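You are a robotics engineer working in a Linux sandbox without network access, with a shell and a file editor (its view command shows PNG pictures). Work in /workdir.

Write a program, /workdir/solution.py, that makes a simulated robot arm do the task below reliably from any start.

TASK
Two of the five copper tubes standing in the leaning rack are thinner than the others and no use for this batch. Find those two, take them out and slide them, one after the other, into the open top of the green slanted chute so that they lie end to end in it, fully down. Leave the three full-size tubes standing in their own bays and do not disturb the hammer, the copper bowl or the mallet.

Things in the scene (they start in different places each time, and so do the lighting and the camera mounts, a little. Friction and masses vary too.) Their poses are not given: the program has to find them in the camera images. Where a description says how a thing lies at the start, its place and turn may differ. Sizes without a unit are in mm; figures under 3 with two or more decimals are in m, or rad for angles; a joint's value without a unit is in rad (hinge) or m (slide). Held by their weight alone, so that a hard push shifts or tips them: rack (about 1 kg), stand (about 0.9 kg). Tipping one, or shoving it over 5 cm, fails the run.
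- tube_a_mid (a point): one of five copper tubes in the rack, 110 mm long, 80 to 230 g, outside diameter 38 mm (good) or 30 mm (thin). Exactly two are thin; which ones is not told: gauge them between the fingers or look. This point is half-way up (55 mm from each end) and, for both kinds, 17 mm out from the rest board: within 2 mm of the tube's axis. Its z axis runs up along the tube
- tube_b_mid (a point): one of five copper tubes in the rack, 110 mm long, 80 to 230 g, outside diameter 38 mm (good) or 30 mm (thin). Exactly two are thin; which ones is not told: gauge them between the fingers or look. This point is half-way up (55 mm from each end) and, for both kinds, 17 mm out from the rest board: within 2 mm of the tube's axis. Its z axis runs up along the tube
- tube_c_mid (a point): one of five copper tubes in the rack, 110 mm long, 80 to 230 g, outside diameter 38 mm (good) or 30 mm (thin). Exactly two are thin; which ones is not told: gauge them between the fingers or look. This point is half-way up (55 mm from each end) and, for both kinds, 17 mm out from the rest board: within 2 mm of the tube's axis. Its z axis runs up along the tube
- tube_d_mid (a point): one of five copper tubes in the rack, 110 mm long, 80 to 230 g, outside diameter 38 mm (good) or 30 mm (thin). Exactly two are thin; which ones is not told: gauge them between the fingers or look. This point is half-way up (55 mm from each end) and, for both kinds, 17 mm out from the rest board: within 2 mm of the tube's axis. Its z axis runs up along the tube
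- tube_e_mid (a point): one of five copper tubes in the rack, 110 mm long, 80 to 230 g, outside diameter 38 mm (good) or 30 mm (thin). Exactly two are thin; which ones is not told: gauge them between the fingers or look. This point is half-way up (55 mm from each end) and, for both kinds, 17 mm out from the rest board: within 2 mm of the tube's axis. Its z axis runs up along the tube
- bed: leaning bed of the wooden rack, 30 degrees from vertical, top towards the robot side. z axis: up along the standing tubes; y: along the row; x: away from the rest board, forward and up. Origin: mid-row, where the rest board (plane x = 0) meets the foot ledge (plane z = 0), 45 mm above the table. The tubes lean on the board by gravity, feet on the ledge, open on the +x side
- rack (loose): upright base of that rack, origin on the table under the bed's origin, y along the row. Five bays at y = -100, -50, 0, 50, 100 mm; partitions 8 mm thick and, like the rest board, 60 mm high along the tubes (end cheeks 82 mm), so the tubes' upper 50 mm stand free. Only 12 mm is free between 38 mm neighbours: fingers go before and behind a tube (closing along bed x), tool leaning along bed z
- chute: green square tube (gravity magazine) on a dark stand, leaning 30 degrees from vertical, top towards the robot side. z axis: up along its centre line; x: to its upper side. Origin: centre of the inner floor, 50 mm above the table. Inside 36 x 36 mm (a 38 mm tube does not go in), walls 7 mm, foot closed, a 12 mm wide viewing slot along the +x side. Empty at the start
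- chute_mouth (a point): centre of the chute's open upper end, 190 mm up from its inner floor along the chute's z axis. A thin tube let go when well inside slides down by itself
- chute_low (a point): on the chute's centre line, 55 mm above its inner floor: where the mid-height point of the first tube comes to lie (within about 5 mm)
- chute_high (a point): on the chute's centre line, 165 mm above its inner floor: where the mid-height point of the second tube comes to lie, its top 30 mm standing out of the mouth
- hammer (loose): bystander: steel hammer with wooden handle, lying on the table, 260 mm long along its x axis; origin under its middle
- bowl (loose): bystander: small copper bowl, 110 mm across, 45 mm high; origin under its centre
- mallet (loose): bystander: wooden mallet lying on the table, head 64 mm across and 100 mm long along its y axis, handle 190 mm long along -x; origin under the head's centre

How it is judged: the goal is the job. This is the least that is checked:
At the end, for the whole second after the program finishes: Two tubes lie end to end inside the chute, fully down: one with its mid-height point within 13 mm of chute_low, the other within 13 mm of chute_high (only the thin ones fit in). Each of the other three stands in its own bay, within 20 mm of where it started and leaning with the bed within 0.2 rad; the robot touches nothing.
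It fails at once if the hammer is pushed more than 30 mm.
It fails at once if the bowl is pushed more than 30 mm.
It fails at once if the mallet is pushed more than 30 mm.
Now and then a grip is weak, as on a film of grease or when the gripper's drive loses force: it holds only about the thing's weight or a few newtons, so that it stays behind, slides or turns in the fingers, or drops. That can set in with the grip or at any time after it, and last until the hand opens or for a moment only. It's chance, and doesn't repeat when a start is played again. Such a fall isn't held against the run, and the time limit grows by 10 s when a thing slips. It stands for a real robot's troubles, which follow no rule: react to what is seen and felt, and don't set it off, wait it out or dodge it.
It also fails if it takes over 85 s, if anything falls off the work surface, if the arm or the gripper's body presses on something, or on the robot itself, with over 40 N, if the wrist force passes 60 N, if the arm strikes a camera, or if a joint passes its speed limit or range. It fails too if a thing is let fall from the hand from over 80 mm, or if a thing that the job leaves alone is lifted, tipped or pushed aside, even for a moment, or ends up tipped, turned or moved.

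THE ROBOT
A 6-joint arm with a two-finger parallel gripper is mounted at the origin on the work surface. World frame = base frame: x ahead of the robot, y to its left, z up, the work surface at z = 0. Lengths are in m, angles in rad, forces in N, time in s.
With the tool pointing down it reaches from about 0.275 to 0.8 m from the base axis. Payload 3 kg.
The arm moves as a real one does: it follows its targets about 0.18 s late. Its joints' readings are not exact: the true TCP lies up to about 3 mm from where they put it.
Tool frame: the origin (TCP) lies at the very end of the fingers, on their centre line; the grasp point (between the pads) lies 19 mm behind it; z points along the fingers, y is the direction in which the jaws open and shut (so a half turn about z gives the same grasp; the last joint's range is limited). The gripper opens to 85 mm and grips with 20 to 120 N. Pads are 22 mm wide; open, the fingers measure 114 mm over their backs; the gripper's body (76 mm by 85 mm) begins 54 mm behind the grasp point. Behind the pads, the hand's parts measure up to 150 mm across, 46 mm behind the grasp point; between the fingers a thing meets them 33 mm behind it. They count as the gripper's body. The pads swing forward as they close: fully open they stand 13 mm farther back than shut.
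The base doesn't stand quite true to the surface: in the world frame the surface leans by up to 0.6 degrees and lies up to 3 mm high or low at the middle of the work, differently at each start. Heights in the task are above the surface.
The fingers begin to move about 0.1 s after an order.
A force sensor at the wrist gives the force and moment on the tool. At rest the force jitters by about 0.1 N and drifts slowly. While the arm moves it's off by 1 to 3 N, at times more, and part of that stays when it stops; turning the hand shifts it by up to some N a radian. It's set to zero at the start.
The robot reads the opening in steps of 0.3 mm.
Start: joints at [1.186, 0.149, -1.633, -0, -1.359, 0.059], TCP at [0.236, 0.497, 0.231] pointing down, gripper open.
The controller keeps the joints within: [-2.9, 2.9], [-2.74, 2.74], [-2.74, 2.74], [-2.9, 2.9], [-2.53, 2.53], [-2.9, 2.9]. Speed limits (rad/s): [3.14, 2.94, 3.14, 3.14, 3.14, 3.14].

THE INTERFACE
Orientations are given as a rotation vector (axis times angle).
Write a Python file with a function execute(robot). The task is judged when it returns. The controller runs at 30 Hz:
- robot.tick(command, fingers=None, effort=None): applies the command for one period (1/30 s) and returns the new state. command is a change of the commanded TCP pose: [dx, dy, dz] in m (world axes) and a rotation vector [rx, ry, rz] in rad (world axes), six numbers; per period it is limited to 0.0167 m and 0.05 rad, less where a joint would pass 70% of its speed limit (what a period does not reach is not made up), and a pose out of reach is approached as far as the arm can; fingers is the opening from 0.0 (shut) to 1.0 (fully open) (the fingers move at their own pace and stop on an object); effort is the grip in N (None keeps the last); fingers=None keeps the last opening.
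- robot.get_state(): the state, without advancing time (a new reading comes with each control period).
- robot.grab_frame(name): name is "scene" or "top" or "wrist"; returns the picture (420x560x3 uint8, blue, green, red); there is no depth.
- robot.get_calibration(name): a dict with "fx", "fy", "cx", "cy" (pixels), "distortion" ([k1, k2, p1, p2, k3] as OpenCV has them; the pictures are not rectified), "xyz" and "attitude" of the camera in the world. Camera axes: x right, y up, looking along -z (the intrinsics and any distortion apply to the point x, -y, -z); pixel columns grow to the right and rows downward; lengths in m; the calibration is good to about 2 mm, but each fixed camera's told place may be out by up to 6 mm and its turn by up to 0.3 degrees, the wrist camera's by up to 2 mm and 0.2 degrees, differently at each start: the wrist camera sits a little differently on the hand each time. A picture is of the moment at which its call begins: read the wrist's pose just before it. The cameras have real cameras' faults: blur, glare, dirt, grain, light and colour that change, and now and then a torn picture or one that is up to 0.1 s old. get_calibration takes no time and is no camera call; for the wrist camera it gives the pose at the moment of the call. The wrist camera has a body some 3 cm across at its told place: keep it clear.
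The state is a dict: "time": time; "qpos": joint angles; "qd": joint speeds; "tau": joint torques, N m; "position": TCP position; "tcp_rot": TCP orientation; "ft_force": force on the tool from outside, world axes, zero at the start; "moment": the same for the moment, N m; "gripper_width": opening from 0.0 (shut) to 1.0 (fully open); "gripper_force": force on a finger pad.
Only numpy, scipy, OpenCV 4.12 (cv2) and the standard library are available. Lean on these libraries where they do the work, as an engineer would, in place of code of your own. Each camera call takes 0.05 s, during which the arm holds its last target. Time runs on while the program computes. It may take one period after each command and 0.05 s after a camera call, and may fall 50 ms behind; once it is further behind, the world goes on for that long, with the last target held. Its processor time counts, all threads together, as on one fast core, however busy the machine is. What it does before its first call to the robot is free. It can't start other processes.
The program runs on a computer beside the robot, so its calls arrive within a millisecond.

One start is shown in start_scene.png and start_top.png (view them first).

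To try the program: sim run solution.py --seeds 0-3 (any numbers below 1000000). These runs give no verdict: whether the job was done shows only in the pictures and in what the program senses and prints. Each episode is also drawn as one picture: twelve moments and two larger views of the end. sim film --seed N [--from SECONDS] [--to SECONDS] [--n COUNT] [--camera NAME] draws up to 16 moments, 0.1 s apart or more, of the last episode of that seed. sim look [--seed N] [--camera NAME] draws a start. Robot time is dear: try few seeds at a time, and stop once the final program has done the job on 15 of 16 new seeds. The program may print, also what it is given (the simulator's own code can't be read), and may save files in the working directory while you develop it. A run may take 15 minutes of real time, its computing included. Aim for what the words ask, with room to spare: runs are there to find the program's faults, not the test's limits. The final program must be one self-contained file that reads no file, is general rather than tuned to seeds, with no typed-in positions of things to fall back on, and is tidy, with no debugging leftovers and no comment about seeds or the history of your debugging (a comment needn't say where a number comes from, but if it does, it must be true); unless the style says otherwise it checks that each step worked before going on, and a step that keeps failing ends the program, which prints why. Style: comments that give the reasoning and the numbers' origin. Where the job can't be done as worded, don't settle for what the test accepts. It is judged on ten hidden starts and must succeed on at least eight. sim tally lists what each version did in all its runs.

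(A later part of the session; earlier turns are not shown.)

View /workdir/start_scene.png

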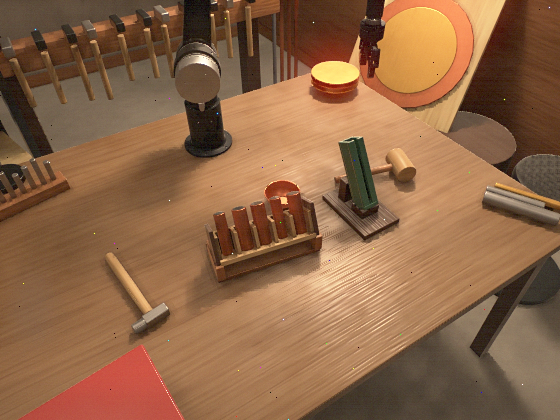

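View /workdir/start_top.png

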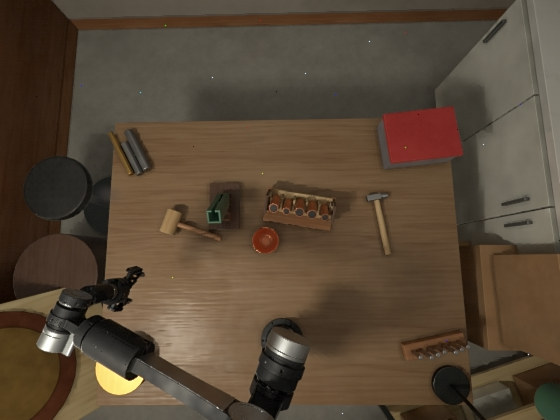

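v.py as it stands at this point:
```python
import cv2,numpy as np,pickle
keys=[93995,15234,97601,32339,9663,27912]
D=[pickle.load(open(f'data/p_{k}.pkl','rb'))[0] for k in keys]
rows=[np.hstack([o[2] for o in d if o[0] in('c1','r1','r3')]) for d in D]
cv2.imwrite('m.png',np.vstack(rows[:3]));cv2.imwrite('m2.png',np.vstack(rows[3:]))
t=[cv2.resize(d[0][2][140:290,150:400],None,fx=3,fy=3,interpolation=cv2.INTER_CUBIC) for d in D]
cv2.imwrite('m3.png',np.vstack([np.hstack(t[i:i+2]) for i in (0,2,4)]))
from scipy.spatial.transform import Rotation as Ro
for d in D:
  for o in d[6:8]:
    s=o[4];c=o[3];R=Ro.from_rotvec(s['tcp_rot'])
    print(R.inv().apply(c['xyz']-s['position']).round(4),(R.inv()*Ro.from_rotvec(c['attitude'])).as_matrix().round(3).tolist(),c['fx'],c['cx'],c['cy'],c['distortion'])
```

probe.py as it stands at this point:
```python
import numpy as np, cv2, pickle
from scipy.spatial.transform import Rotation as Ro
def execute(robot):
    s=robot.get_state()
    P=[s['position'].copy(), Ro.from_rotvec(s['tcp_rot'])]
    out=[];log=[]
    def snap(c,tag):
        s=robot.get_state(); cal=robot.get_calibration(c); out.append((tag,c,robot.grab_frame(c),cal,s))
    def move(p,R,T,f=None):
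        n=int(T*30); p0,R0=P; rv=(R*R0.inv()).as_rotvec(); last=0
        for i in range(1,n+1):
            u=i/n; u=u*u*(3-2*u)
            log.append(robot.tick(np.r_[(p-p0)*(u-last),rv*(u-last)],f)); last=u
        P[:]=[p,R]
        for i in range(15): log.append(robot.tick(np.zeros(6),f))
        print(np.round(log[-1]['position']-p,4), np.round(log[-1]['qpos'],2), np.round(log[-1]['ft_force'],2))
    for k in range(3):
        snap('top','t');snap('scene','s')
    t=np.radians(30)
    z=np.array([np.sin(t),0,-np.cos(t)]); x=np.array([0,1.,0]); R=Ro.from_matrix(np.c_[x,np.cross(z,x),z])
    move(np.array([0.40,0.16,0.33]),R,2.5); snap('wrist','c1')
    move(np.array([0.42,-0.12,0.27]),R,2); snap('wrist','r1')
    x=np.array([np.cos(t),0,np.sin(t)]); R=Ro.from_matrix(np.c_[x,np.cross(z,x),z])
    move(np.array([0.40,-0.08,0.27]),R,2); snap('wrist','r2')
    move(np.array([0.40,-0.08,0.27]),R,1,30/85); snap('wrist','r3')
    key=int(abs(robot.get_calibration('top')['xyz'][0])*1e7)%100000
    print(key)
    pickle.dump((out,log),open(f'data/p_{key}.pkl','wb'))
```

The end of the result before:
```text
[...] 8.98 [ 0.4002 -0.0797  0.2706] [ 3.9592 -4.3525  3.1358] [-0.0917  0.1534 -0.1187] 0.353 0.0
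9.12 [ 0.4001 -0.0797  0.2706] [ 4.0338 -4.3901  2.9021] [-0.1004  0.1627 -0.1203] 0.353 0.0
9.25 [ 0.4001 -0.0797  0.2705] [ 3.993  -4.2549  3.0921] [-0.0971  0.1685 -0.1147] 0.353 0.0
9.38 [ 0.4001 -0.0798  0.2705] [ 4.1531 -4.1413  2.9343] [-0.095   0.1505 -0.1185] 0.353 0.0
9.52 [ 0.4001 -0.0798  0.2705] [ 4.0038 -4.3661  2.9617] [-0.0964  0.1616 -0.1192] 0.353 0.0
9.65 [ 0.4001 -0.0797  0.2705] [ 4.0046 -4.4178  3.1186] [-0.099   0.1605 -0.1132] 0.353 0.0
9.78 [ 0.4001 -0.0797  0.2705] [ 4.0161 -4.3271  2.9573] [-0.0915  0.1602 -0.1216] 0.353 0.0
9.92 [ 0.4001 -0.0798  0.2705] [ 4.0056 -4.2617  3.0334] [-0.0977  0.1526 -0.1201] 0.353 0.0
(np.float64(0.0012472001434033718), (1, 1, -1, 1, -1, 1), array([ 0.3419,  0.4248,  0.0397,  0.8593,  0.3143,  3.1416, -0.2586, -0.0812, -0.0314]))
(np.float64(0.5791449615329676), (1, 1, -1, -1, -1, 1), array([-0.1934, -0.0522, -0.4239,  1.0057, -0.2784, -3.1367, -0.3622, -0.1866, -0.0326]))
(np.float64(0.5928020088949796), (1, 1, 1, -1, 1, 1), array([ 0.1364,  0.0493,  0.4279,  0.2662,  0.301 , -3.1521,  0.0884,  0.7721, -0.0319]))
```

```bash
cd /workdir; cat > solution.py <<'E'
import cv2
import numpy as np
from scipy.ndimage import gaussian_filter1d
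from scipy.optimize import least_squares
from scipy.spatial.transform import Rotation

DT = 1 / 30
MAX_OPENING = 0.085
LEAN = np.radians(30)
TUBE_LENGTH = 0.110
R_THIN, R_FULL = 0.015, 0.019
BED_HEIGHT = 0.045
BAYS = np.array([-0.10, -0.05, 0.0, 0.05, 0.10])
CHUTE_FLOOR_HEIGHT = 0.050
CHUTE_LENGTH = 0.190
CHUTE_HALF = 0.025
TUBE_WALL = 0.003
EX, EY, EZ = np.eye(3)


class Abort(Exception):
    pass


def unit(v):
    return v / np.linalg.norm(v, axis=-1, keepdims=True)


def rot(rotvec):
    return cv2.Rodrigues(np.asarray(rotvec, float))[0]


class Pose:
    def __init__(self, p, R):
        self.p, self.R = np.array(p, float), R

    def to_world(self, points):
        return np.asarray(points) @ self.R.T + self.p

    def to_local(self, points):
        return (np.asarray(points) - self.p) @ self.R

    def shifted(self, local):
        return Pose(self.to_world(local), self.R)


def leaning(p, yaw, tilt=(0.0, 0.0)):
    return Pose(p, rot([*tilt, 0]) @ rot(yaw * EZ) @ rot(-LEAN * EY))


def tool_facing(frame, point, at, turn):
    x = frame.R @ [np.cos(turn), np.sin(turn), 0]
    z = -frame.R[:, 2]
    R = np.c_[x, np.cross(z, x), z]
    return Pose(frame.to_world(point) - R @ at, R)


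class View:
    def __init__(self, image, calibration):
        self.image = image.astype(np.float32)
        self.focal = np.array([calibration["fx"], calibration["fy"]])
        self.centre = np.array([calibration["cx"], calibration["cy"]])
        self.distortion = np.asarray(calibration["distortion"], float)
        self.told = Pose(calibration["xyz"], rot(calibration["attitude"]) * [1, -1, -1])
        blue, green, red = cv2.split(self.image)
        self.red, self.greenness = red, green - red

    def camera(self, mount=None):
        if mount is None:
            return self.told
        return Pose(self.told.to_world(mount[:3]), self.told.R @ rot(mount[3:]))

    def project(self, points, mount=None):
        q = self.camera(mount).to_local(points)
        x, y = q[..., 0] / q[..., 2], q[..., 1] / q[..., 2]
        k1, k2, p1, p2, k3 = self.distortion
        r2 = x * x + y * y
        radial = 1 + r2 * (k1 + r2 * (k2 + r2 * k3))
        u = x * radial + 2 * p1 * x * y + p2 * (r2 + 2 * x * x)
        v = y * radial + 2 * p2 * x * y + p1 * (r2 + 2 * y * y)
        return np.stack([u, v], -1) * self.focal + self.centre

    def on_level(self, pixel, height):
        ray = self.told.R @ np.r_[(pixel - self.centre) / self.focal, 1]
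        return self.told.p + ray * (height - self.told.p[2]) / ray[2]

    def inside(self, pixels, margin=0):
        size = np.array(self.image.shape[1::-1]) - 1
        return np.all((pixels >= margin) & (pixels <= size - margin), -1)


def sample(channel, pixels):
    pixels = np.asarray(pixels, np.float32)
    flat = pixels.reshape(-1, pixels.shape[-2], 2)
    values = cv2.remap(channel, flat, None, cv2.INTER_LINEAR, borderMode=cv2.BORDER_REPLICATE)
    return values.reshape(pixels.shape[:-1] + channel.shape[2:])


def green_mask(view):
    blue, green, red = cv2.split(cv2.GaussianBlur(view.image, (0, 0), 1.0))
    return ((green > 1.08 * red + 3) & (green > 1.02 * blue)).astype(np.uint8)


def chute_frame(x, y, yaw):
    return leaning([x, y, CHUTE_FLOOR_HEIGHT + CHUTE_LENGTH * np.cos(LEAN)], yaw)


def spot_chute(top, scene):
    count, labels, stats, centres = cv2.connectedComponentsWithStats(green_mask(top))
    middle = CHUTE_FLOOR_HEIGHT + 0.55 * CHUTE_LENGTH * np.cos(LEAN)
    places = [(stats[i, cv2.CC_STAT_AREA], top.on_level(centres[i], middle)) for i in range(1, count)]
    places = [(area, p) for area, p in places if area > 60 and p[0] > 0.1 and np.hypot(*p[:2]) < 0.85]
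    if not places:
        raise Abort("no green chute in the top picture")
    place = max(places, key=lambda item: item[0])[1]
    corners = np.array([[a, b, z] for a in (-CHUTE_HALF, CHUTE_HALF) for b in (-CHUTE_HALF, CHUTE_HALF)
                        for z in (0, -CHUTE_LENGTH)])
    votes = []
    for view in (top, scene):
        corner = np.maximum(view.project(place).astype(int) - 70, 0)
        mask = green_mask(view)[corner[1]:corner[1] + 140, corner[0]:corner[0] + 140]
        votes.append((view, corner, mask - np.float32(0.3)))

    def score(guess):
        points, total = chute_frame(*guess).to_world(corners), 0
        for view, corner, vote in votes:
            outline = cv2.convexHull(np.int32(16 * (view.project(points) - corner)))
            covered = cv2.fillConvexPoly(np.zeros(vote.shape, np.uint8), outline, 1, shift=4)
            total += cv2.mean(vote, covered)[0] * cv2.countNonZero(covered)
        return total

    back = 0.45 * CHUTE_LENGTH * np.sin(LEAN)
    best = max(([place[0] - back * np.cos(a), place[1] - back * np.sin(a), a]
                for a in np.radians(np.arange(-80, 81, 8))), key=score)
    steps = np.stack(np.meshgrid(*[[-1, 0, 1]] * 3), -1).reshape(-1, 3) * [1, 1, 12]
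    for size in (0.008, 0.006, 0.004, 0.003, 0.002, 0.001):
        best = max(best + size * steps, key=score)
    return chute_frame(*best)


def spot_rack(top):
    step, height = 0.0025, BED_HEIGHT + TUBE_LENGTH * np.cos(LEAN) + 0.017 * np.sin(LEAN)
    xs, ys = np.arange(0.15, 0.85, step), np.arange(-0.6, 0.6, step)
    grid = np.stack(np.meshgrid(xs, ys, [height], indexing="ij"), -1)[:, :, 0]
    blue, green, red = cv2.split(sample(top.image, top.project(grid)))
    warmth = np.log(red + 10) - np.log((green + blue) / 2 + 10)
    centre = cv2.GaussianBlur(warmth, (0, 0), 0.005 / step)
    size = int(0.046 / step) | 1
    spots = cv2.morphologyEx(centre, cv2.MORPH_BLACKHAT, cv2.getStructuringElement(cv2.MORPH_ELLIPSE, (size, size)))
    spots = cv2.dilate(spots, np.ones((3, 3)))

    def moved(image, offset):
        shift = np.float32([[1, 0, -offset[1] / step], [0, 1, -offset[0] / step]])
        return cv2.warpAffine(image, shift, image.shape[::-1])

    best = (0, None)
    for yaw in np.radians(np.arange(-60, 61, 2)):
        along = np.array([-np.sin(yaw), np.cos(yaw)])
        five = np.array([moved(spots, y * along) for y in BAYS])
        between = np.array([moved(spots, (y + 0.025) * along) for y in BAYS[:-1]])
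        score = five.min(0) + five.mean(0) - between.mean(0)
        _, peak, _, (j, i) = cv2.minMaxLoc(score)
        if peak > best[0]:
            best = (peak, leaning(grid[i, j], yaw))
    print("rack score", best[0])
    return best[1].shifted([-0.017, 0, 0])


class Arm:
    def __init__(self, robot):
        self.robot = robot
        self.state = robot.get_state()
        self.target = self.pose()

    def pose(self):
        return Pose(self.state["position"], rot(self.state["tcp_rot"]))

    def step(self, target, **hand):
        turn = Rotation.from_matrix(target.R @ self.target.R.T).as_rotvec()
        self.state = self.robot.tick(np.r_[target.p - self.target.p, turn], **hand)
        self.target = target

    def wait(self, seconds, **hand):
        for _ in range(round(seconds / DT)):
            self.step(self.target, **hand)

    def move(self, goal, speed=0.22, spin=0.8):
        start = self.target
        turn = Rotation.from_matrix(goal.R @ start.R.T).as_rotvec()
        seconds = max(np.linalg.norm(goal.p - start.p) / speed, np.linalg.norm(turn) / spin, 0.3)
        for u in np.linspace(0, 1, int(seconds / DT) + 2)[1:]:
            u = u * u * (3 - 2 * u)
            self.step(Pose(start.p + u * (goal.p - start.p), rot(u * turn) @ start.R))

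    def look(self, name="wrist"):
        calibration = self.robot.get_calibration(name)
        frames = np.array([self.robot.grab_frame(name) for _ in range(3)])
        return View(np.median(frames, 0), calibration)
E
cat > t1.py <<'E'
from solution import *
import pickle,time
keys=[93995,15234,97601,32339,9663,27912]
D=[pickle.load(open(f'data/p_{k}.pkl','rb'))[0] for k in keys]
ims=[]
for d in D:
    V={n:View(np.median([o[2] for o in d if o[1]==n],0),[o for o in d if o[1]==n][0][3]) for n in('top','scene')}
    t=time.time();c=spot_chute(V['top'],V['scene']);t1=time.time();r=spot_rack(V['top'])
    print(c.p.round(3),r.p.round(3),np.degrees(np.arctan2(c.R[1,0],c.R[0,0])).round(),np.degrees(np.arctan2(r.R[1,0],r.R[0,0])).round(),t1-t,time.time()-t1)
    row=[]
    for o in d:
      if o[0] in('c1','r3'):
        v=View(o[2],o[3]);im=o[2].copy()
        for p in v.project(r.to_world([[.017,y,0] for y in BAYS])):cv2.circle(im,tuple(p.astype(int).tolist()),3,(0,255,0),-1)
        for p in v.project(c.to_world([[a,b,z] for a in(-.025,.025) for b in(-.025,.025) for z in(0,-.19)])):cv2.circle(im,tuple(p.astype(int).tolist()),3,(255,0,255),-1)
        row.append(im)
    ims.append(np.hstack(row))
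cv2.imwrite('m.png',cv2.resize(np.vstack([np.hstack(ims[i:i+2]) for i in (0,2,4)]),None,fx=.8,fy=.8))
E
python3 t1.py
```

View /workdir/m.png

```text
Traceback (most recent call last):
  File "/workdir/t1.py", line 8, in <module>
    t=time.time();c=spot_chute(V['top'],V['scene']);t1=time.time();r=spot_rack(V['top'])
                    ~~~~~~~~~~^^^^^^^^^^^^^^^^^^^^^
  File "/workdir/solution.py", line 114, in spot_chute
    raise Abort("no green chute in the top picture")
solution.Abort: no green chute in the top picture
```

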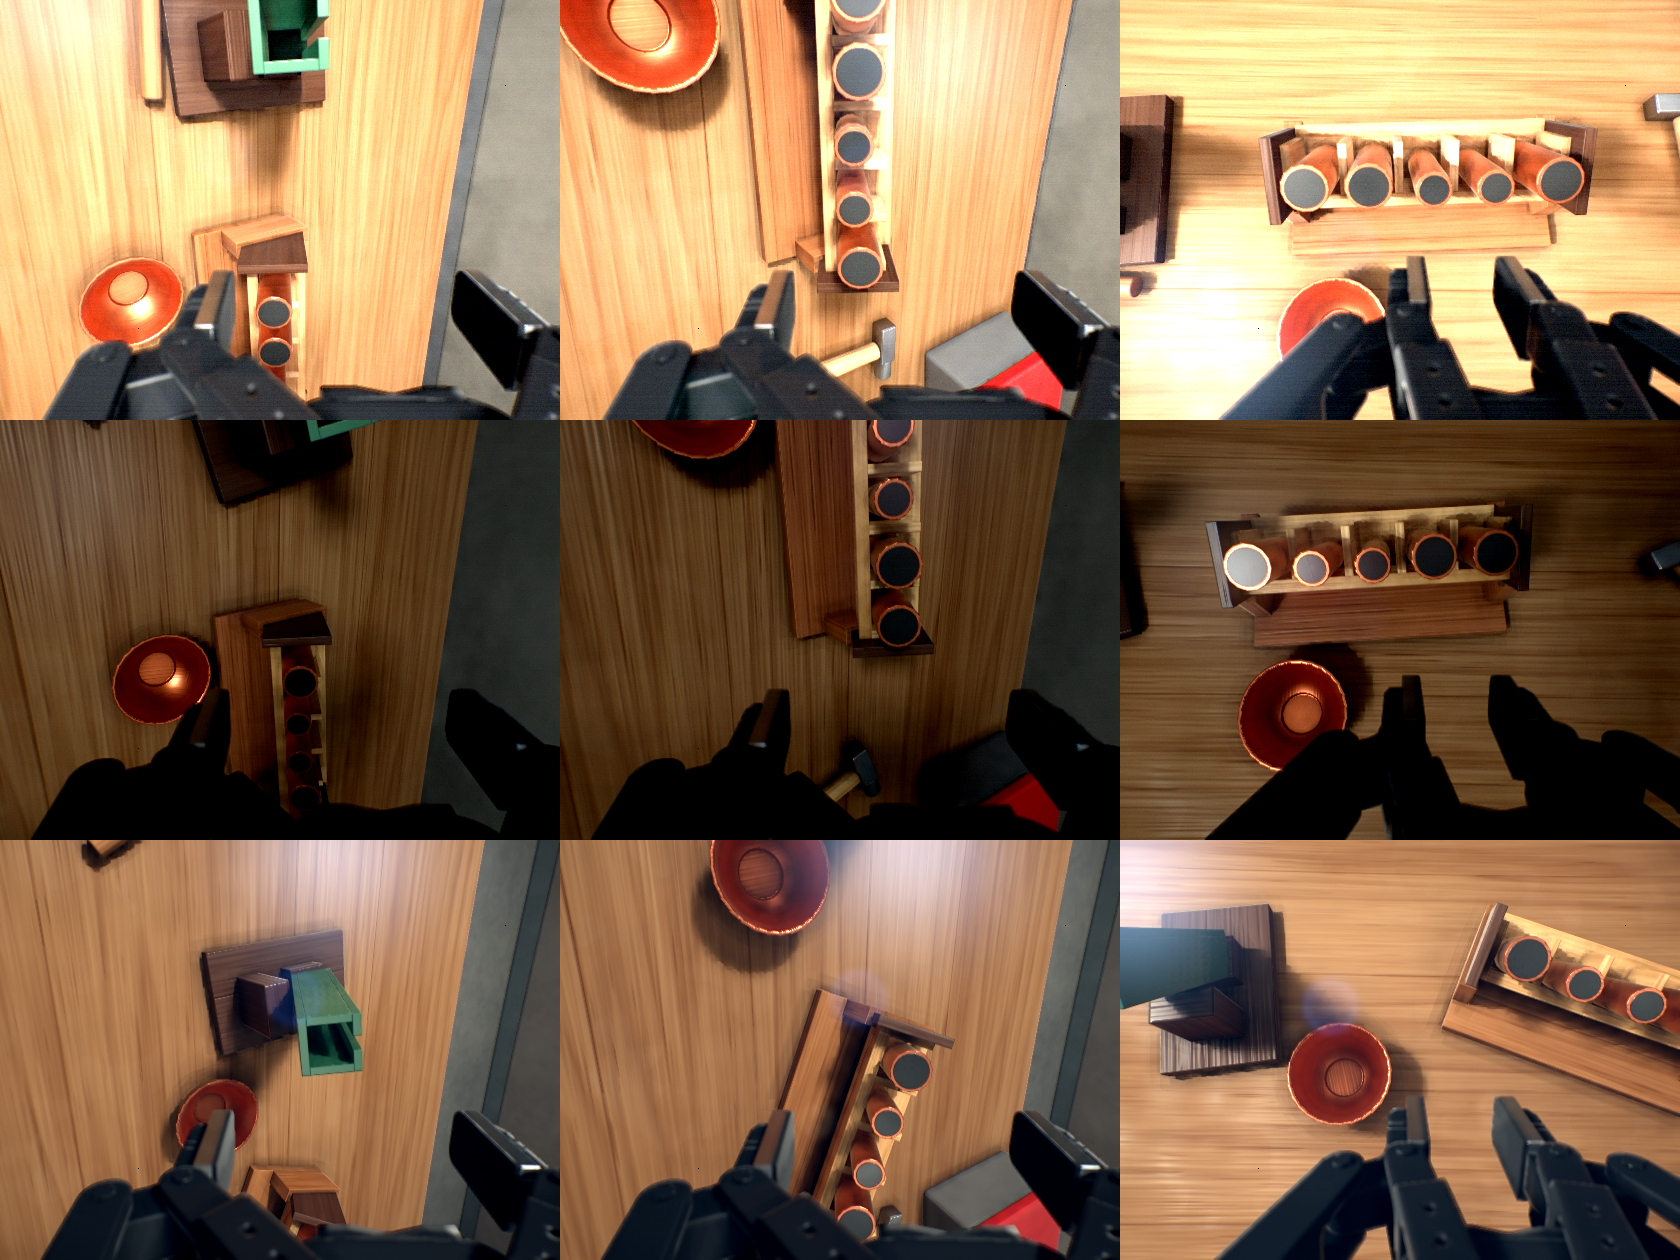

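```bash
cd /workdir; cat > v.py <<'E'
import cv2,numpy as np,pickle
keys=[93995,15234,97601,32339,9663,27912]
D=[pickle.load(open(f'data/p_{k}.pkl','rb'))[0] for k in keys]
def f(im):
    b,g,r=cv2.split(cv2.GaussianBlur(im.astype(np.float32),(0,0),1))
    return np.clip(128+6*(g-.65*r-.35*b),0,255).astype(np.uint8)
cv2.imwrite('m.png',np.vstack([np.hstack([f(d[0][2]),f(d[1][2]),f(d[6][2])]) for d in D])[::1])
im=cv2.imread('m.png');cv2.imwrite('m.png',cv2.resize(im,None,fx=.65,fy=.65,interpolation=cv2.INTER_AREA))
E
python3 v.py
```

View /workdir/m.png

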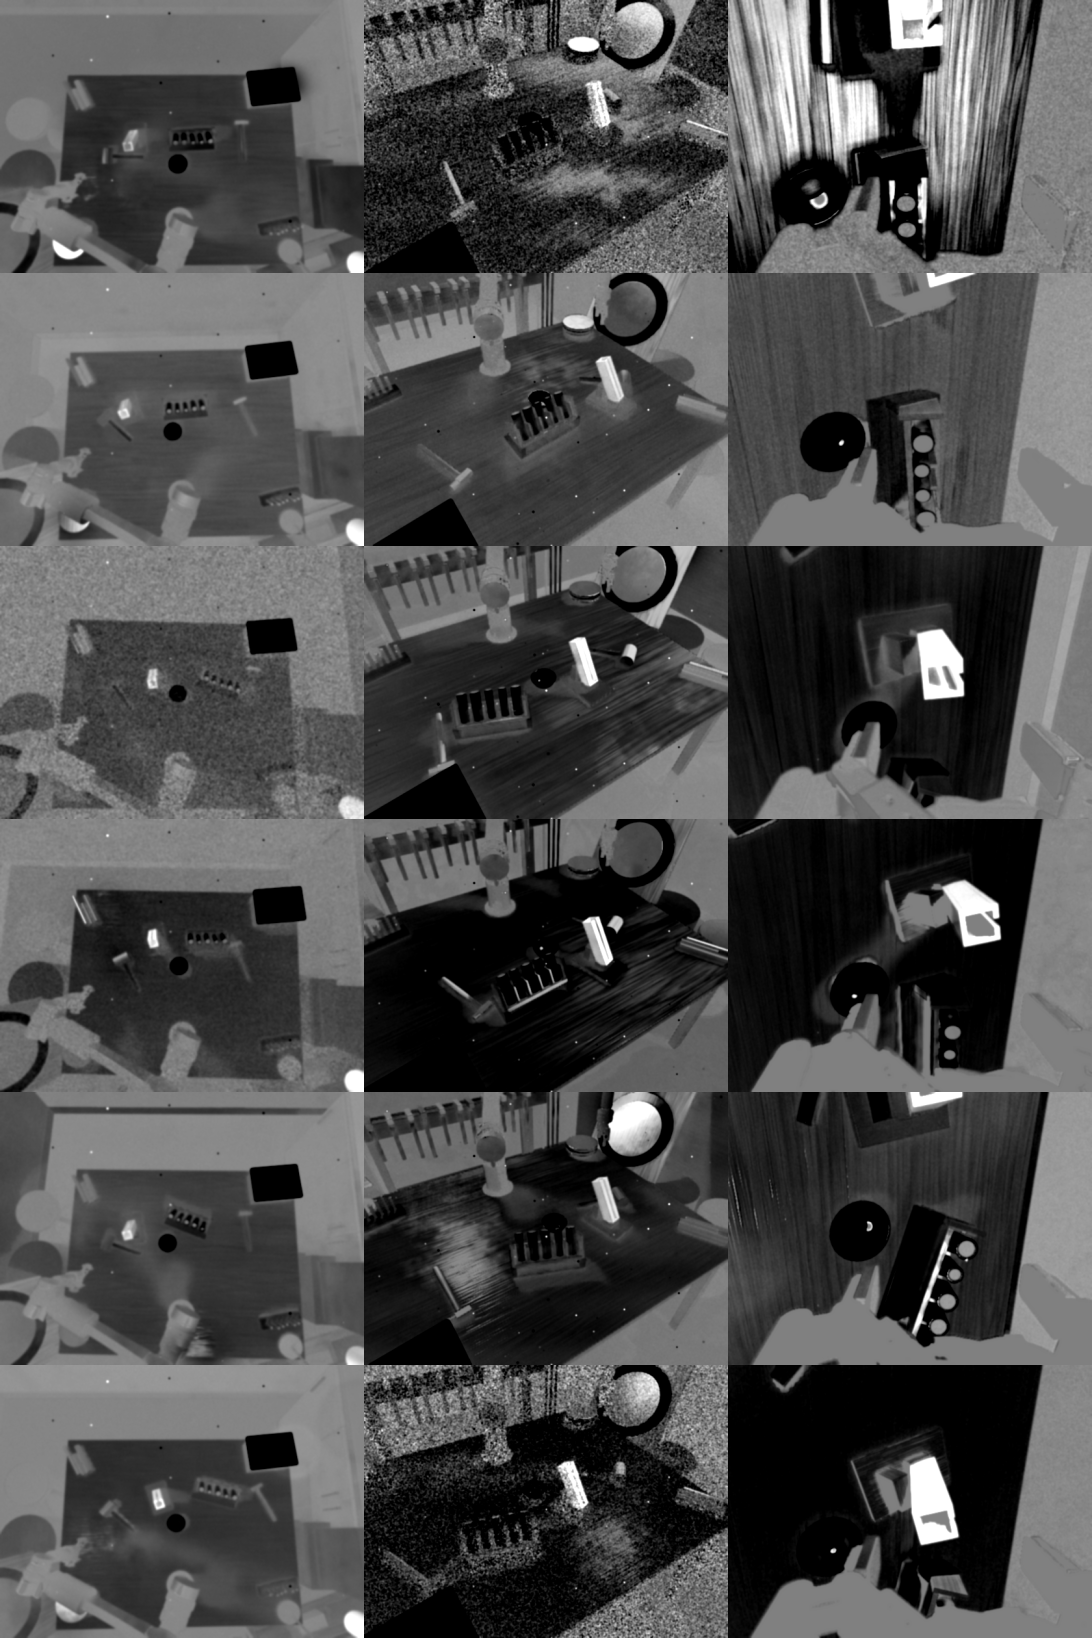

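```bash
cd /workdir; python3 - <<'E'
s=open('solution.py').read()
a=s.index('def green_mask');b=s.index('def chute_frame')
s=s[:a]+'''def work_area(height, step):
    xs, ys = np.arange(0.15, 0.85, step), np.arange(-0.6, 0.6, step)
    return np.stack(np.meshgrid(xs, ys, [height], indexing="ij"), -1)[:, :, 0]


'''+s[b:]
a=s.index('    count, labels, stats');b=s.index('    def score(guess)')
s=s[:a]+'''    grid = work_area(CHUTE_FLOOR_HEIGHT + 0.55 * CHUTE_LENGTH * np.cos(LEAN), 0.005)
    seen = np.minimum(*[sample(cv2.GaussianBlur(v.greenness, (0, 0), 3), v.project(grid)) for v in (top, scene)])
    place = grid.reshape(-1, 3)[seen.argmax()]
    print("chute score", seen.max())
    corners = np.array([[a, b, z] for a in (-CHUTE_HALF, CHUTE_HALF) for b in (-CHUTE_HALF, CHUTE_HALF)
                        for z in (0, -CHUTE_LENGTH)])
    votes = []
    for view in (top, scene):
        corner = np.maximum(view.project(place).astype(int) - 60, 0)
        patch = cv2.GaussianBlur(view.greenness, (0, 0), 1)[corner[1]:corner[1] + 120, corner[0]:corner[0] + 120]
        table, green = np.percentile(patch, [50, 99.5])
        votes.append((view, corner, np.clip((patch - table) / (green - table) - 0.65, -0.2, 0.2)))

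'''+s[b:]
s=s.replace('''    xs, ys = np.arange(0.15, 0.85, step), np.arange(-0.6, 0.6, step)
    grid = np.stack(np.meshgrid(xs, ys, [height], indexing="ij"), -1)[:, :, 0]
''','''    grid = work_area(height, step)
''')
open('solution.py','w').write(s)
E
python3 t1.py
```

View /workdir/m.png

```text
chute score 1.2828821
rack score 0.3234640657901764
[0.442 0.271 0.215] [ 0.46  -0.081  0.14 ] 8.0 2.0 0.07052206993103027 0.49397754669189453
chute score 14.117996
rack score 0.4173085391521454
[0.486 0.301 0.215] [ 0.488 -0.032  0.14 ] 24.0 6.0 0.06740927696228027 0.4433860778808594
chute score 8.61307
rack score 0.5119842886924744
[0.482 0.156 0.215] [ 0.486 -0.249  0.14 ] 4.0 -22.0 0.06757855415344238 0.4603433609008789
chute score 15.670924
rack score 0.36834025382995605
[0.554 0.169 0.215] [ 0.558 -0.143  0.14 ] 19.0 0.0 0.0682978630065918 0.421581506729126
chute score 10.587
rack score 0.34808358550071716
[0.456 0.306 0.215] [ 0.536 -0.014  0.14 ] 13.0 -22.0 0.06894755363464355 0.3903229236602783
chute score 21.772587
rack score 0.4552574157714844
[0.476 0.109 0.215] [ 0.526 -0.224  0.14 ] 15.0 -14.0 0.06692099571228027 0.39507389068603516
```

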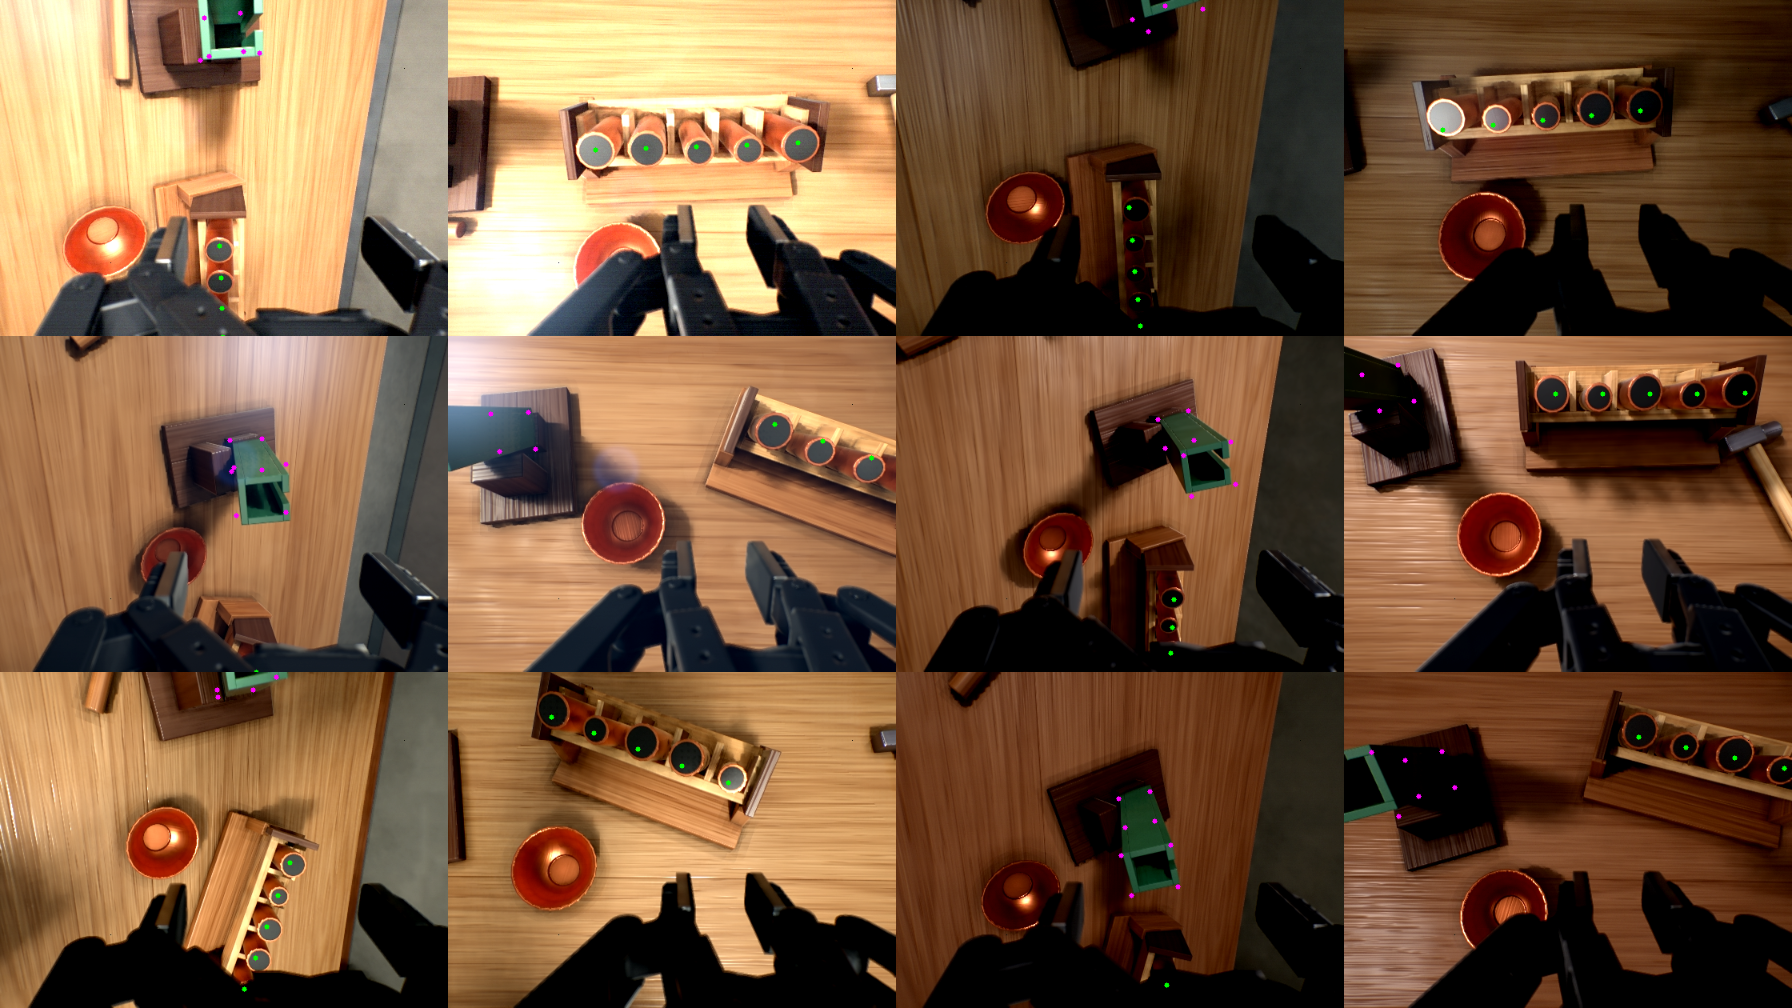

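```bash
cd /workdir; python3 - <<'E'
s=open('solution.py').read()
s=s.replace('''    seen = np.minimum(*[sample(cv2.GaussianBlur(v.greenness, (0, 0), 3), v.project(grid)) for v in (top, scene)])
''','''    seen = np.minimum(*[sample(blur(v.greenness, 3) - 0.5 * blur(v.greenness, 12), v.project(grid))
                        for v in (top, scene)])
''')
s=s.replace('''def work_area''','''def blur(image, sigma):
    return cv2.GaussianBlur(image, (0, 0), sigma)


def work_area''')
s=s.replace('''class Arm:''','''def find_edges(view, channel, points, tangents, outward, reach, mount):
    pixels = view.project(points, mount)
    along = unit(view.project(points + 1e-4 * tangents, mount) - pixels)
    normals = along[:, ::-1] * [1, -1]
    normals *= np.sign(np.sum(normals * (view.project(points + 1e-4 * outward, mount) - pixels), 1))[:, None]
    offsets = np.arange(-reach - 3, reach + 3.1, 0.5)
    lines = pixels[:, None] + offsets[:, None] * normals[:, None]
    profile = sum(sample(channel, lines + k * along[:, None]) for k in (-1.5, 0, 1.5)) / 3
    slope = 2 * gaussian_filter1d(profile, 1.6, axis=1, order=1)
    peak = 6 + slope[:, 6:-6].argmax(1)
    before, at, after = (slope[np.arange(len(peak)), peak + k] for k in (-1, 0, 1))
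    shift = offsets[peak] + 0.25 * (before - after) / np.minimum(before - 2 * at + after, -1e-6)
    good = (at >= np.maximum(before, after)) & (at > max(1.0, 0.2 * np.median(at))) & view.inside(pixels, 4)
    return good, pixels + shift[:, None] * normals, normals


class Model:
    def __init__(self, start):
        self.start = start
        self.values = np.zeros(len(self.sigmas))

    def frame(self, values=None):
        values = self.values if values is None else values
        return Pose(self.start.p + values[:3], rot(values[3:6]) @ self.start.R)


class Chute(Model):
    sigmas = np.array([0.02, 0.02, 0.003, 0.006, 0.006, 0.2, 0.0004])

    def __init__(self, start):
        super().__init__(start)
        points, tangents, faces = [], [], []
        for out, along in ((EX, EY), (EY, -EX), (-EX, -EY), (-EY, EX)):
            for s in np.linspace(-0.021, 0.021, 15):
                if out[0] < 0.5 or abs(s) > 0.008:
                    points.append(CHUTE_HALF * out + s * along)
                    tangents.append(along)
                    faces.append([out, EZ])
            for z in np.linspace(0.01, 0.13, 15):
                points.append(CHUTE_HALF * (out + along) - z * EZ)
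                tangents.append(EZ)
                faces.append([out, along])
        self.edge, self.tangent, self.faces = map(np.array, (points, tangents, faces))

    def points(self, values):
        return self.frame(values).to_world(self.edge + values[6] * self.faces.sum(1) * [1, 1, 0])

    def outline(self, view):
        frame = self.frame()
        facing = np.einsum("nij,nj->ni", self.faces, unit(frame.to_local(view.told.p) - self.edge))
        chosen = np.flatnonzero((facing.max(1) > 0.03) & (facing.min(1) < -0.03))
        return chosen, self.tangent[chosen] @ frame.R.T, self.faces[chosen].sum(1) @ frame.R.T, -view.greenness


class Rack(Model):
    sigmas = np.r_[0.02, 0.02, 0.003, 0.006, 0.006, 0.2, 0.0005, [0.0004] * 5, [0.004] * 5]
    angles = np.linspace(0, 2 * np.pi, 24, endpoint=False)
    ring = np.c_[np.cos(angles), np.sin(angles), 0 * angles]

    def __init__(self, start, radii):
        super().__init__(start)
        self.radii = radii

    def tops(self, values):
        return np.c_[self.radii + values[7:12], BAYS + values[12:17], np.zeros(5)]

    def points(self, values):
        rings = (self.radii - TUBE_WALL + values[6])[:, None, None] * self.ring
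        return self.frame(values).to_world(self.tops(values)[:, None] + rings).reshape(-1, 3)

    def outline(self, view):
        chosen = np.flatnonzero(np.repeat(view.bays, len(self.ring)))
        outward = np.tile(self.ring, (5, 1))[chosen]
        R = self.frame().R
        return chosen, np.cross(EZ, outward) @ R.T, outward @ R.T, view.red


def ring_match(view, frame, centre, radius, reach, mount=None):
    step = 0.0005
    half = int((reach + radius) / step) + 2
    span = np.arange(-half, half + 1) * step
    grid = np.stack(np.meshgrid(span, span, [0], indexing="ij"), -1)[:, :, 0]
    patch = blur(np.log(sample(view.red, view.project(frame.to_world(grid + centre), mount)) + 15), 1.2)
    gradient = np.dstack(np.gradient(patch))
    gradient /= np.linalg.norm(gradient, axis=2, keepdims=True) + 0.02
    cut = int(reach / step)
    offsets = grid[cut:-cut, cut:-cut, :2]
    distance = np.linalg.norm(offsets, axis=2, keepdims=True)
    weight = np.exp(-0.5 * ((distance - radius + TUBE_WALL) / 0.0007) ** 2)
    template = np.float32(offsets / (distance + 1e-9) * weight / weight.sum())
    _, score, _, (j, i) = cv2.minMaxLoc(cv2.matchTemplate(gradient, template, cv2.TM_CCORR))
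    return score, centre + [(i - cut) * step, (j - cut) * step, 0]


def gauge_rack(view, rough):
    matches = [[ring_match(view, rough, np.array([0.017, y, 0]), r, 0.02) for r in (R_THIN, R_FULL)] for y in BAYS]
    scores = np.array([[m[0] for m in pair] for pair in matches])
    print("rings", scores.round(2).tolist())
    thin = np.zeros(5, bool)
    thin[np.argsort(scores[:, 1] - scores[:, 0])[:2]] = True
    radii = np.where(thin, R_THIN, R_FULL)
    tops = np.array([pair[0 if t else 1][1] for pair, t in zip(matches, thin)])
    slope, offset = np.polyfit(tops[:, 1], tops[:, 0] - radii, 1)
    origin = rough.to_world([offset, np.mean((tops[:, 1] - BAYS)[~thin]), 0])
    rack = Rack(Pose(origin, rot(-np.arctan(slope) / np.cos(LEAN) * EZ) @ rough.R), radii)
    rack.values[12:17] = rack.frame().to_local(rough.to_world(tops))[:, 1] - BAYS
    return rack


class Survey:
    mount_sigmas = np.array([0.0012] * 3 + [0.002] * 3)

    def __init__(self):
        self.mount = np.zeros(6)
        self.sightings = {}

    def add(self, model, view, reaches):
        for reach in reaches:
            chosen, tangents, outward, channel = model.outline(view)
            points = model.points(model.values)[chosen]
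            good, pixels, normals = find_edges(view, channel, points, tangents, outward, reach, self.mount)
            self.sightings[model, view] = (chosen[good], pixels[good], normals[good])
            self.solve()
        miss = self.misses(model, view, model.points(model.values), self.mount)
        return np.sum(np.abs(miss) < 1.5) / len(chosen)

    def misses(self, model, view, points, mount):
        chosen, pixels, normals = self.sightings[model, view]
        return np.sum((view.project(points[chosen], mount) - pixels) * normals, 1)

    def solve(self):
        models = list(dict.fromkeys(model for model, _ in self.sightings))
        sigmas = np.concatenate([self.mount_sigmas] + [m.sigmas for m in models])
        cuts = np.cumsum([6] + [len(m.sigmas) for m in models])[:-1]

        def residuals(x):
            mount, *values = np.split(x * sigmas, cuts)
            points = {m: m.points(v) for m, v in zip(models, values)}
            miss = np.concatenate([self.misses(m, view, points[m], mount) for m, view in self.sightings])
            return np.r_[0.6 * miss / (1 + miss ** 2) ** 0.25, x]

        x = np.concatenate([self.mount] + [m.values for m in models]) / sigmas
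        x = least_squares(residuals, x, ftol=1e-3, max_nfev=12, method="lm" if False else "trf").x
        self.mount, *values = np.split(x * sigmas, cuts)
        for model, v in zip(models, values):
            model.values = v


class Arm:''')
s+='''

def execute(robot):
    arm = Arm(robot)
    top, scene = arm.look("top"), arm.look("scene")
    chute, rough = Chute(spot_chute(top, scene)), spot_rack(top)
    survey = Survey()
    Q = np.pi / 2

    def view_from(pose):
        arm.move(pose)
        arm.wait(0.5)
        return arm.look()

    def rep(tag, q):
        print(tag, round(q, 2), round(robot.get_state()["time"], 1), (survey.mount * 1000).round(1), (chute.values * 1000).round(1))

    arm.move(arm.target.shifted([0, 0, -0.06]))
    for turn, at in ((Q, [0.01, 0, 0.06]), (0, [0.06, -0.02, 0.06]), (-Q, [0.01, 0, 0.05])):
        rep("chute", survey.add(chute, view_from(tool_facing(chute.frame(), [0, 0, 0], at, turn)), (25, 8, 3)))
    view = view_from(tool_facing(rough, [0.017, 0, 0], [0.03, -0.025, 0.11], 0))
    view.bays = np.ones(5, bool)
    rack = gauge_rack(view, rough)
    rep("rack", survey.add(rack, view, (3, 2)))
    for bay in np.flatnonzero(rack.radii == R_THIN):
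        view = view_from(tool_facing(rack.frame(), rack.tops(rack.values)[bay], [0, 0, 0.04], -Q))
        view.bays = np.arange(5) == bay
        rep("tube", survey.add(rack, view, (5, 2)))
        print((rack.values * 1000).round(1))
        grasp = tool_facing(rack.frame(), rack.tops(rack.values)[bay], [0, 0, -0.028], -Q)
        arm.wait(0.2, fingers=0.6, effort=60)
        arm.move(grasp, 0.08)
        arm.wait(0.4)
        arm.wait(0.8, fingers=0.0)
        print("grip", arm.state["gripper_width"] * 85, arm.state["gripper_force"])
        arm.look()
        arm.move(grasp.shifted([0, 0, -0.03]), 0.06)
        arm.wait(0.3)
        arm.look()
        arm.move(grasp.shifted([0, 0, -0.22]))
        hover = tool_facing(chute.frame(), [0, 0, 0], [0, 0, 0.082 + 0.015], -Q)
        view_from(hover)
        f0 = arm.state["ft_force"]
        for d in np.arange(0, 0.015 + 0.078, 0.001):
            arm.step(hover.shifted([0, 0, d]))
            if (arm.state["ft_force"] - f0) @ hover.R[:, 2] < -5:
                print("blocked", d)
                break
        arm.wait(0.3)
        arm.look()
        arm.wait(0.8, fingers=0.6)
        view_from(tool_facing(chute.frame(), [0, 0, 0], [0.06, -0.01, 0.07], -Q))
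        arm.look("scene")
        arm.wait(0.1, fingers=1.0)
'''
open('solution.py','w').write(s)
E
cat > rec.py <<'E'

# ---- recorder (development only)
import pickle as _pk
_execute = execute
class _Rec:
    def __init__(s, r): s.r=r; s.log=[]; s.frames=[]
    def tick(s,c,**k):
        st=s.r.tick(c,**k); s.log.append((np.array(c),k,st)); return st
    def get_state(s): return s.r.get_state()
    def get_calibration(s,n): return s.r.get_calibration(n)
    def grab_frame(s,n):
        st=s.r.get_state(); cal=s.r.get_calibration(n); im=s.r.grab_frame(n); s.frames.append((n,im,cal,st)); return im
def execute(robot):
    r=_Rec(robot); key=int(abs(robot.get_calibration('top')['xyz'][0])*1e7)%100000
    print('key',key)
    try: _execute(r)
    finally: _pk.dump((r.frames,r.log),open(f'data/r_{key}.pkl','wb'))
E
cat solution.py rec.py > dev.py; sim run dev.py --seeds 0-1
```

```text
seed 0: ran (44.62 s, 0.88 s of it while the program computed)
  peaks (forces smoothed over 0.04 s; joint_speed as a share of its limit): {'wrist_N': 11.1, 'joint_speed': 0.67}
  printed:
    key 93995
    chute score 9.637404
    rack score 0.3229410946369171
    chute 0.43 4.2 [-0.  -0.  -0.   0.2 -0.3  0. ] [ 1.030e+01 -1.000e-01  1.000e-01  1.500e+00 -2.100e+00  3.673e+02
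     -0.000e+00]
    chute 0.41 6.4 [ 0.  -0.5 -0.1  0.7  0.1 -0.1] [ 9.900e+00  5.000e-01  8.000e-01  8.000e-01  1.700e+00  4.176e+02
     -1.000e-01]
    chute 0.35 9.1 [ 1.7 -1.3 -0.7  1.   0.9 -0. ] [ 1.120e+01  3.100e+00 -1.400e+00  3.100e+00 -1.000e-01  4.327e+02
     -1.000e-01]
    rings [[0.36, 0.85], [0.86, 0.38], [0.87, 0.42], [0.43, 0.84], [0.37, 0.76]]
    rack 1.0 11.5 [ 1.7 -1.3 -0.6  1.   0.8  0. ] [ 1.110e+01  3.200e+00 -1.400e+00  3.100e+00 -0.000e+00  4.329e+02
     -1.000e-01]
    tube 0.17 14.2 [ 1.6 -1.4 -0.5  1.   0.7  0.1] [ 1.110e+01  3.200e+00 -1.600e+00  3.000e+00  1.000e-01  4.328e+02
     -1.000e-01]
    [ 0.9 -2.2  2.3 -1.3 -0.2 -1.4 -0.1  0.1 -0.1 -0.   0.   0.  -0.7 -0.
     -1.   0.6  1.1]
    grip 0.0 0.0791096524335444
    tube 0.08 30.3 [ 1.6 -1.5 -0.5  1.   0.6  0.2] [ 1.100e+01  3.300e+00 -1.700e+00  3.000e+00  1.000e-01  4.325e+02
     -1.000e-01]
    [ 0.8 -2.1  2.5 -1.1 -0.2 -1.4 -0.2  0.1 -0.1 -0.   0.   0.  -0.6 -0.
     -1.   0.6  1. ]
    grip 23.6248243559719 43.3832573890686
seed 1: ran (37.57 s, 0.8 s of it while the program computed)
  peaks (forces smoothed over 0.04 s; joint_speed as a share of its limit): {'wrist_N': 21.56, 'joint_speed': 0.64}
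  printed:
    key 15234
    chute score 17.307364
    rack score 0.4185231924057007
    chute 0.34 4.2 [-0.2 -0.1  0.3 -0.1 -0.3 -0.1] [-3.900e+00  1.040e+01  2.300e+00  1.300e+00  5.000e-01  2.606e+02
      2.000e-01]
    chute 0.16 6.5 [ 1.4 -0.5  0.4  0.3  0.7  0. ] [-6.000e+00  9.400e+00  5.300e+00  4.000e-01 -2.000e-01  2.704e+02
      3.000e-01]
    chute 0.31 9.1 [ 2.3  0.1  0.5 -0.2  1.1  0.4] [ -4.5  10.4   4.    1.6  -0.7 286.4   0.6]
    rings [[0.38, 0.88], [0.46, 0.89], [0.82, 0.41], [0.65, 0.36], [0.36, 0.5]]
    rack 1.0 11.4 [ 2.4  0.1  0.4 -0.2  0.9  0.5] [ -4.5  10.4   4.    1.6  -0.7 287.8   0.6]
    tube 1.0 14.1 [ 2.2 -0.7  0.4  0.3  0.6  0.4] [ -4.6  11.7   2.4   1.5  -1.  284.7   0.7]
    [-0.1 -1.2  2.3 -2.4 -0.2  3.4 -0.5  0.  -0.   0.1 -0.  -0.   1.6  0.8
      0.2 -1.3 -1.4]
    grip 27.990281030444958 59.929529428482056
    blocked 0.007
    tube 1.0 26.5 [ 1.6 -1.4 -0.2  0.7  0.   0.4] [ -4.7  12.7   1.6   1.5  -0.8 265.4   0.7]
    [ 1.5 -0.3  0.5 -1.9 -0.1  3.5 -0.3  0.  -0.  -0.   0.  -0.   0.5  0.2
     -0.1 -0.3 -0.3]
    grip 28.247072599531617 59.8690402507782
    blocked 0.012
seed 0 drawn, picture: /workdir/pics/film_9_0.png
seed 1 drawn, picture: /workdir/pics/film_9_1.png
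2 run
```

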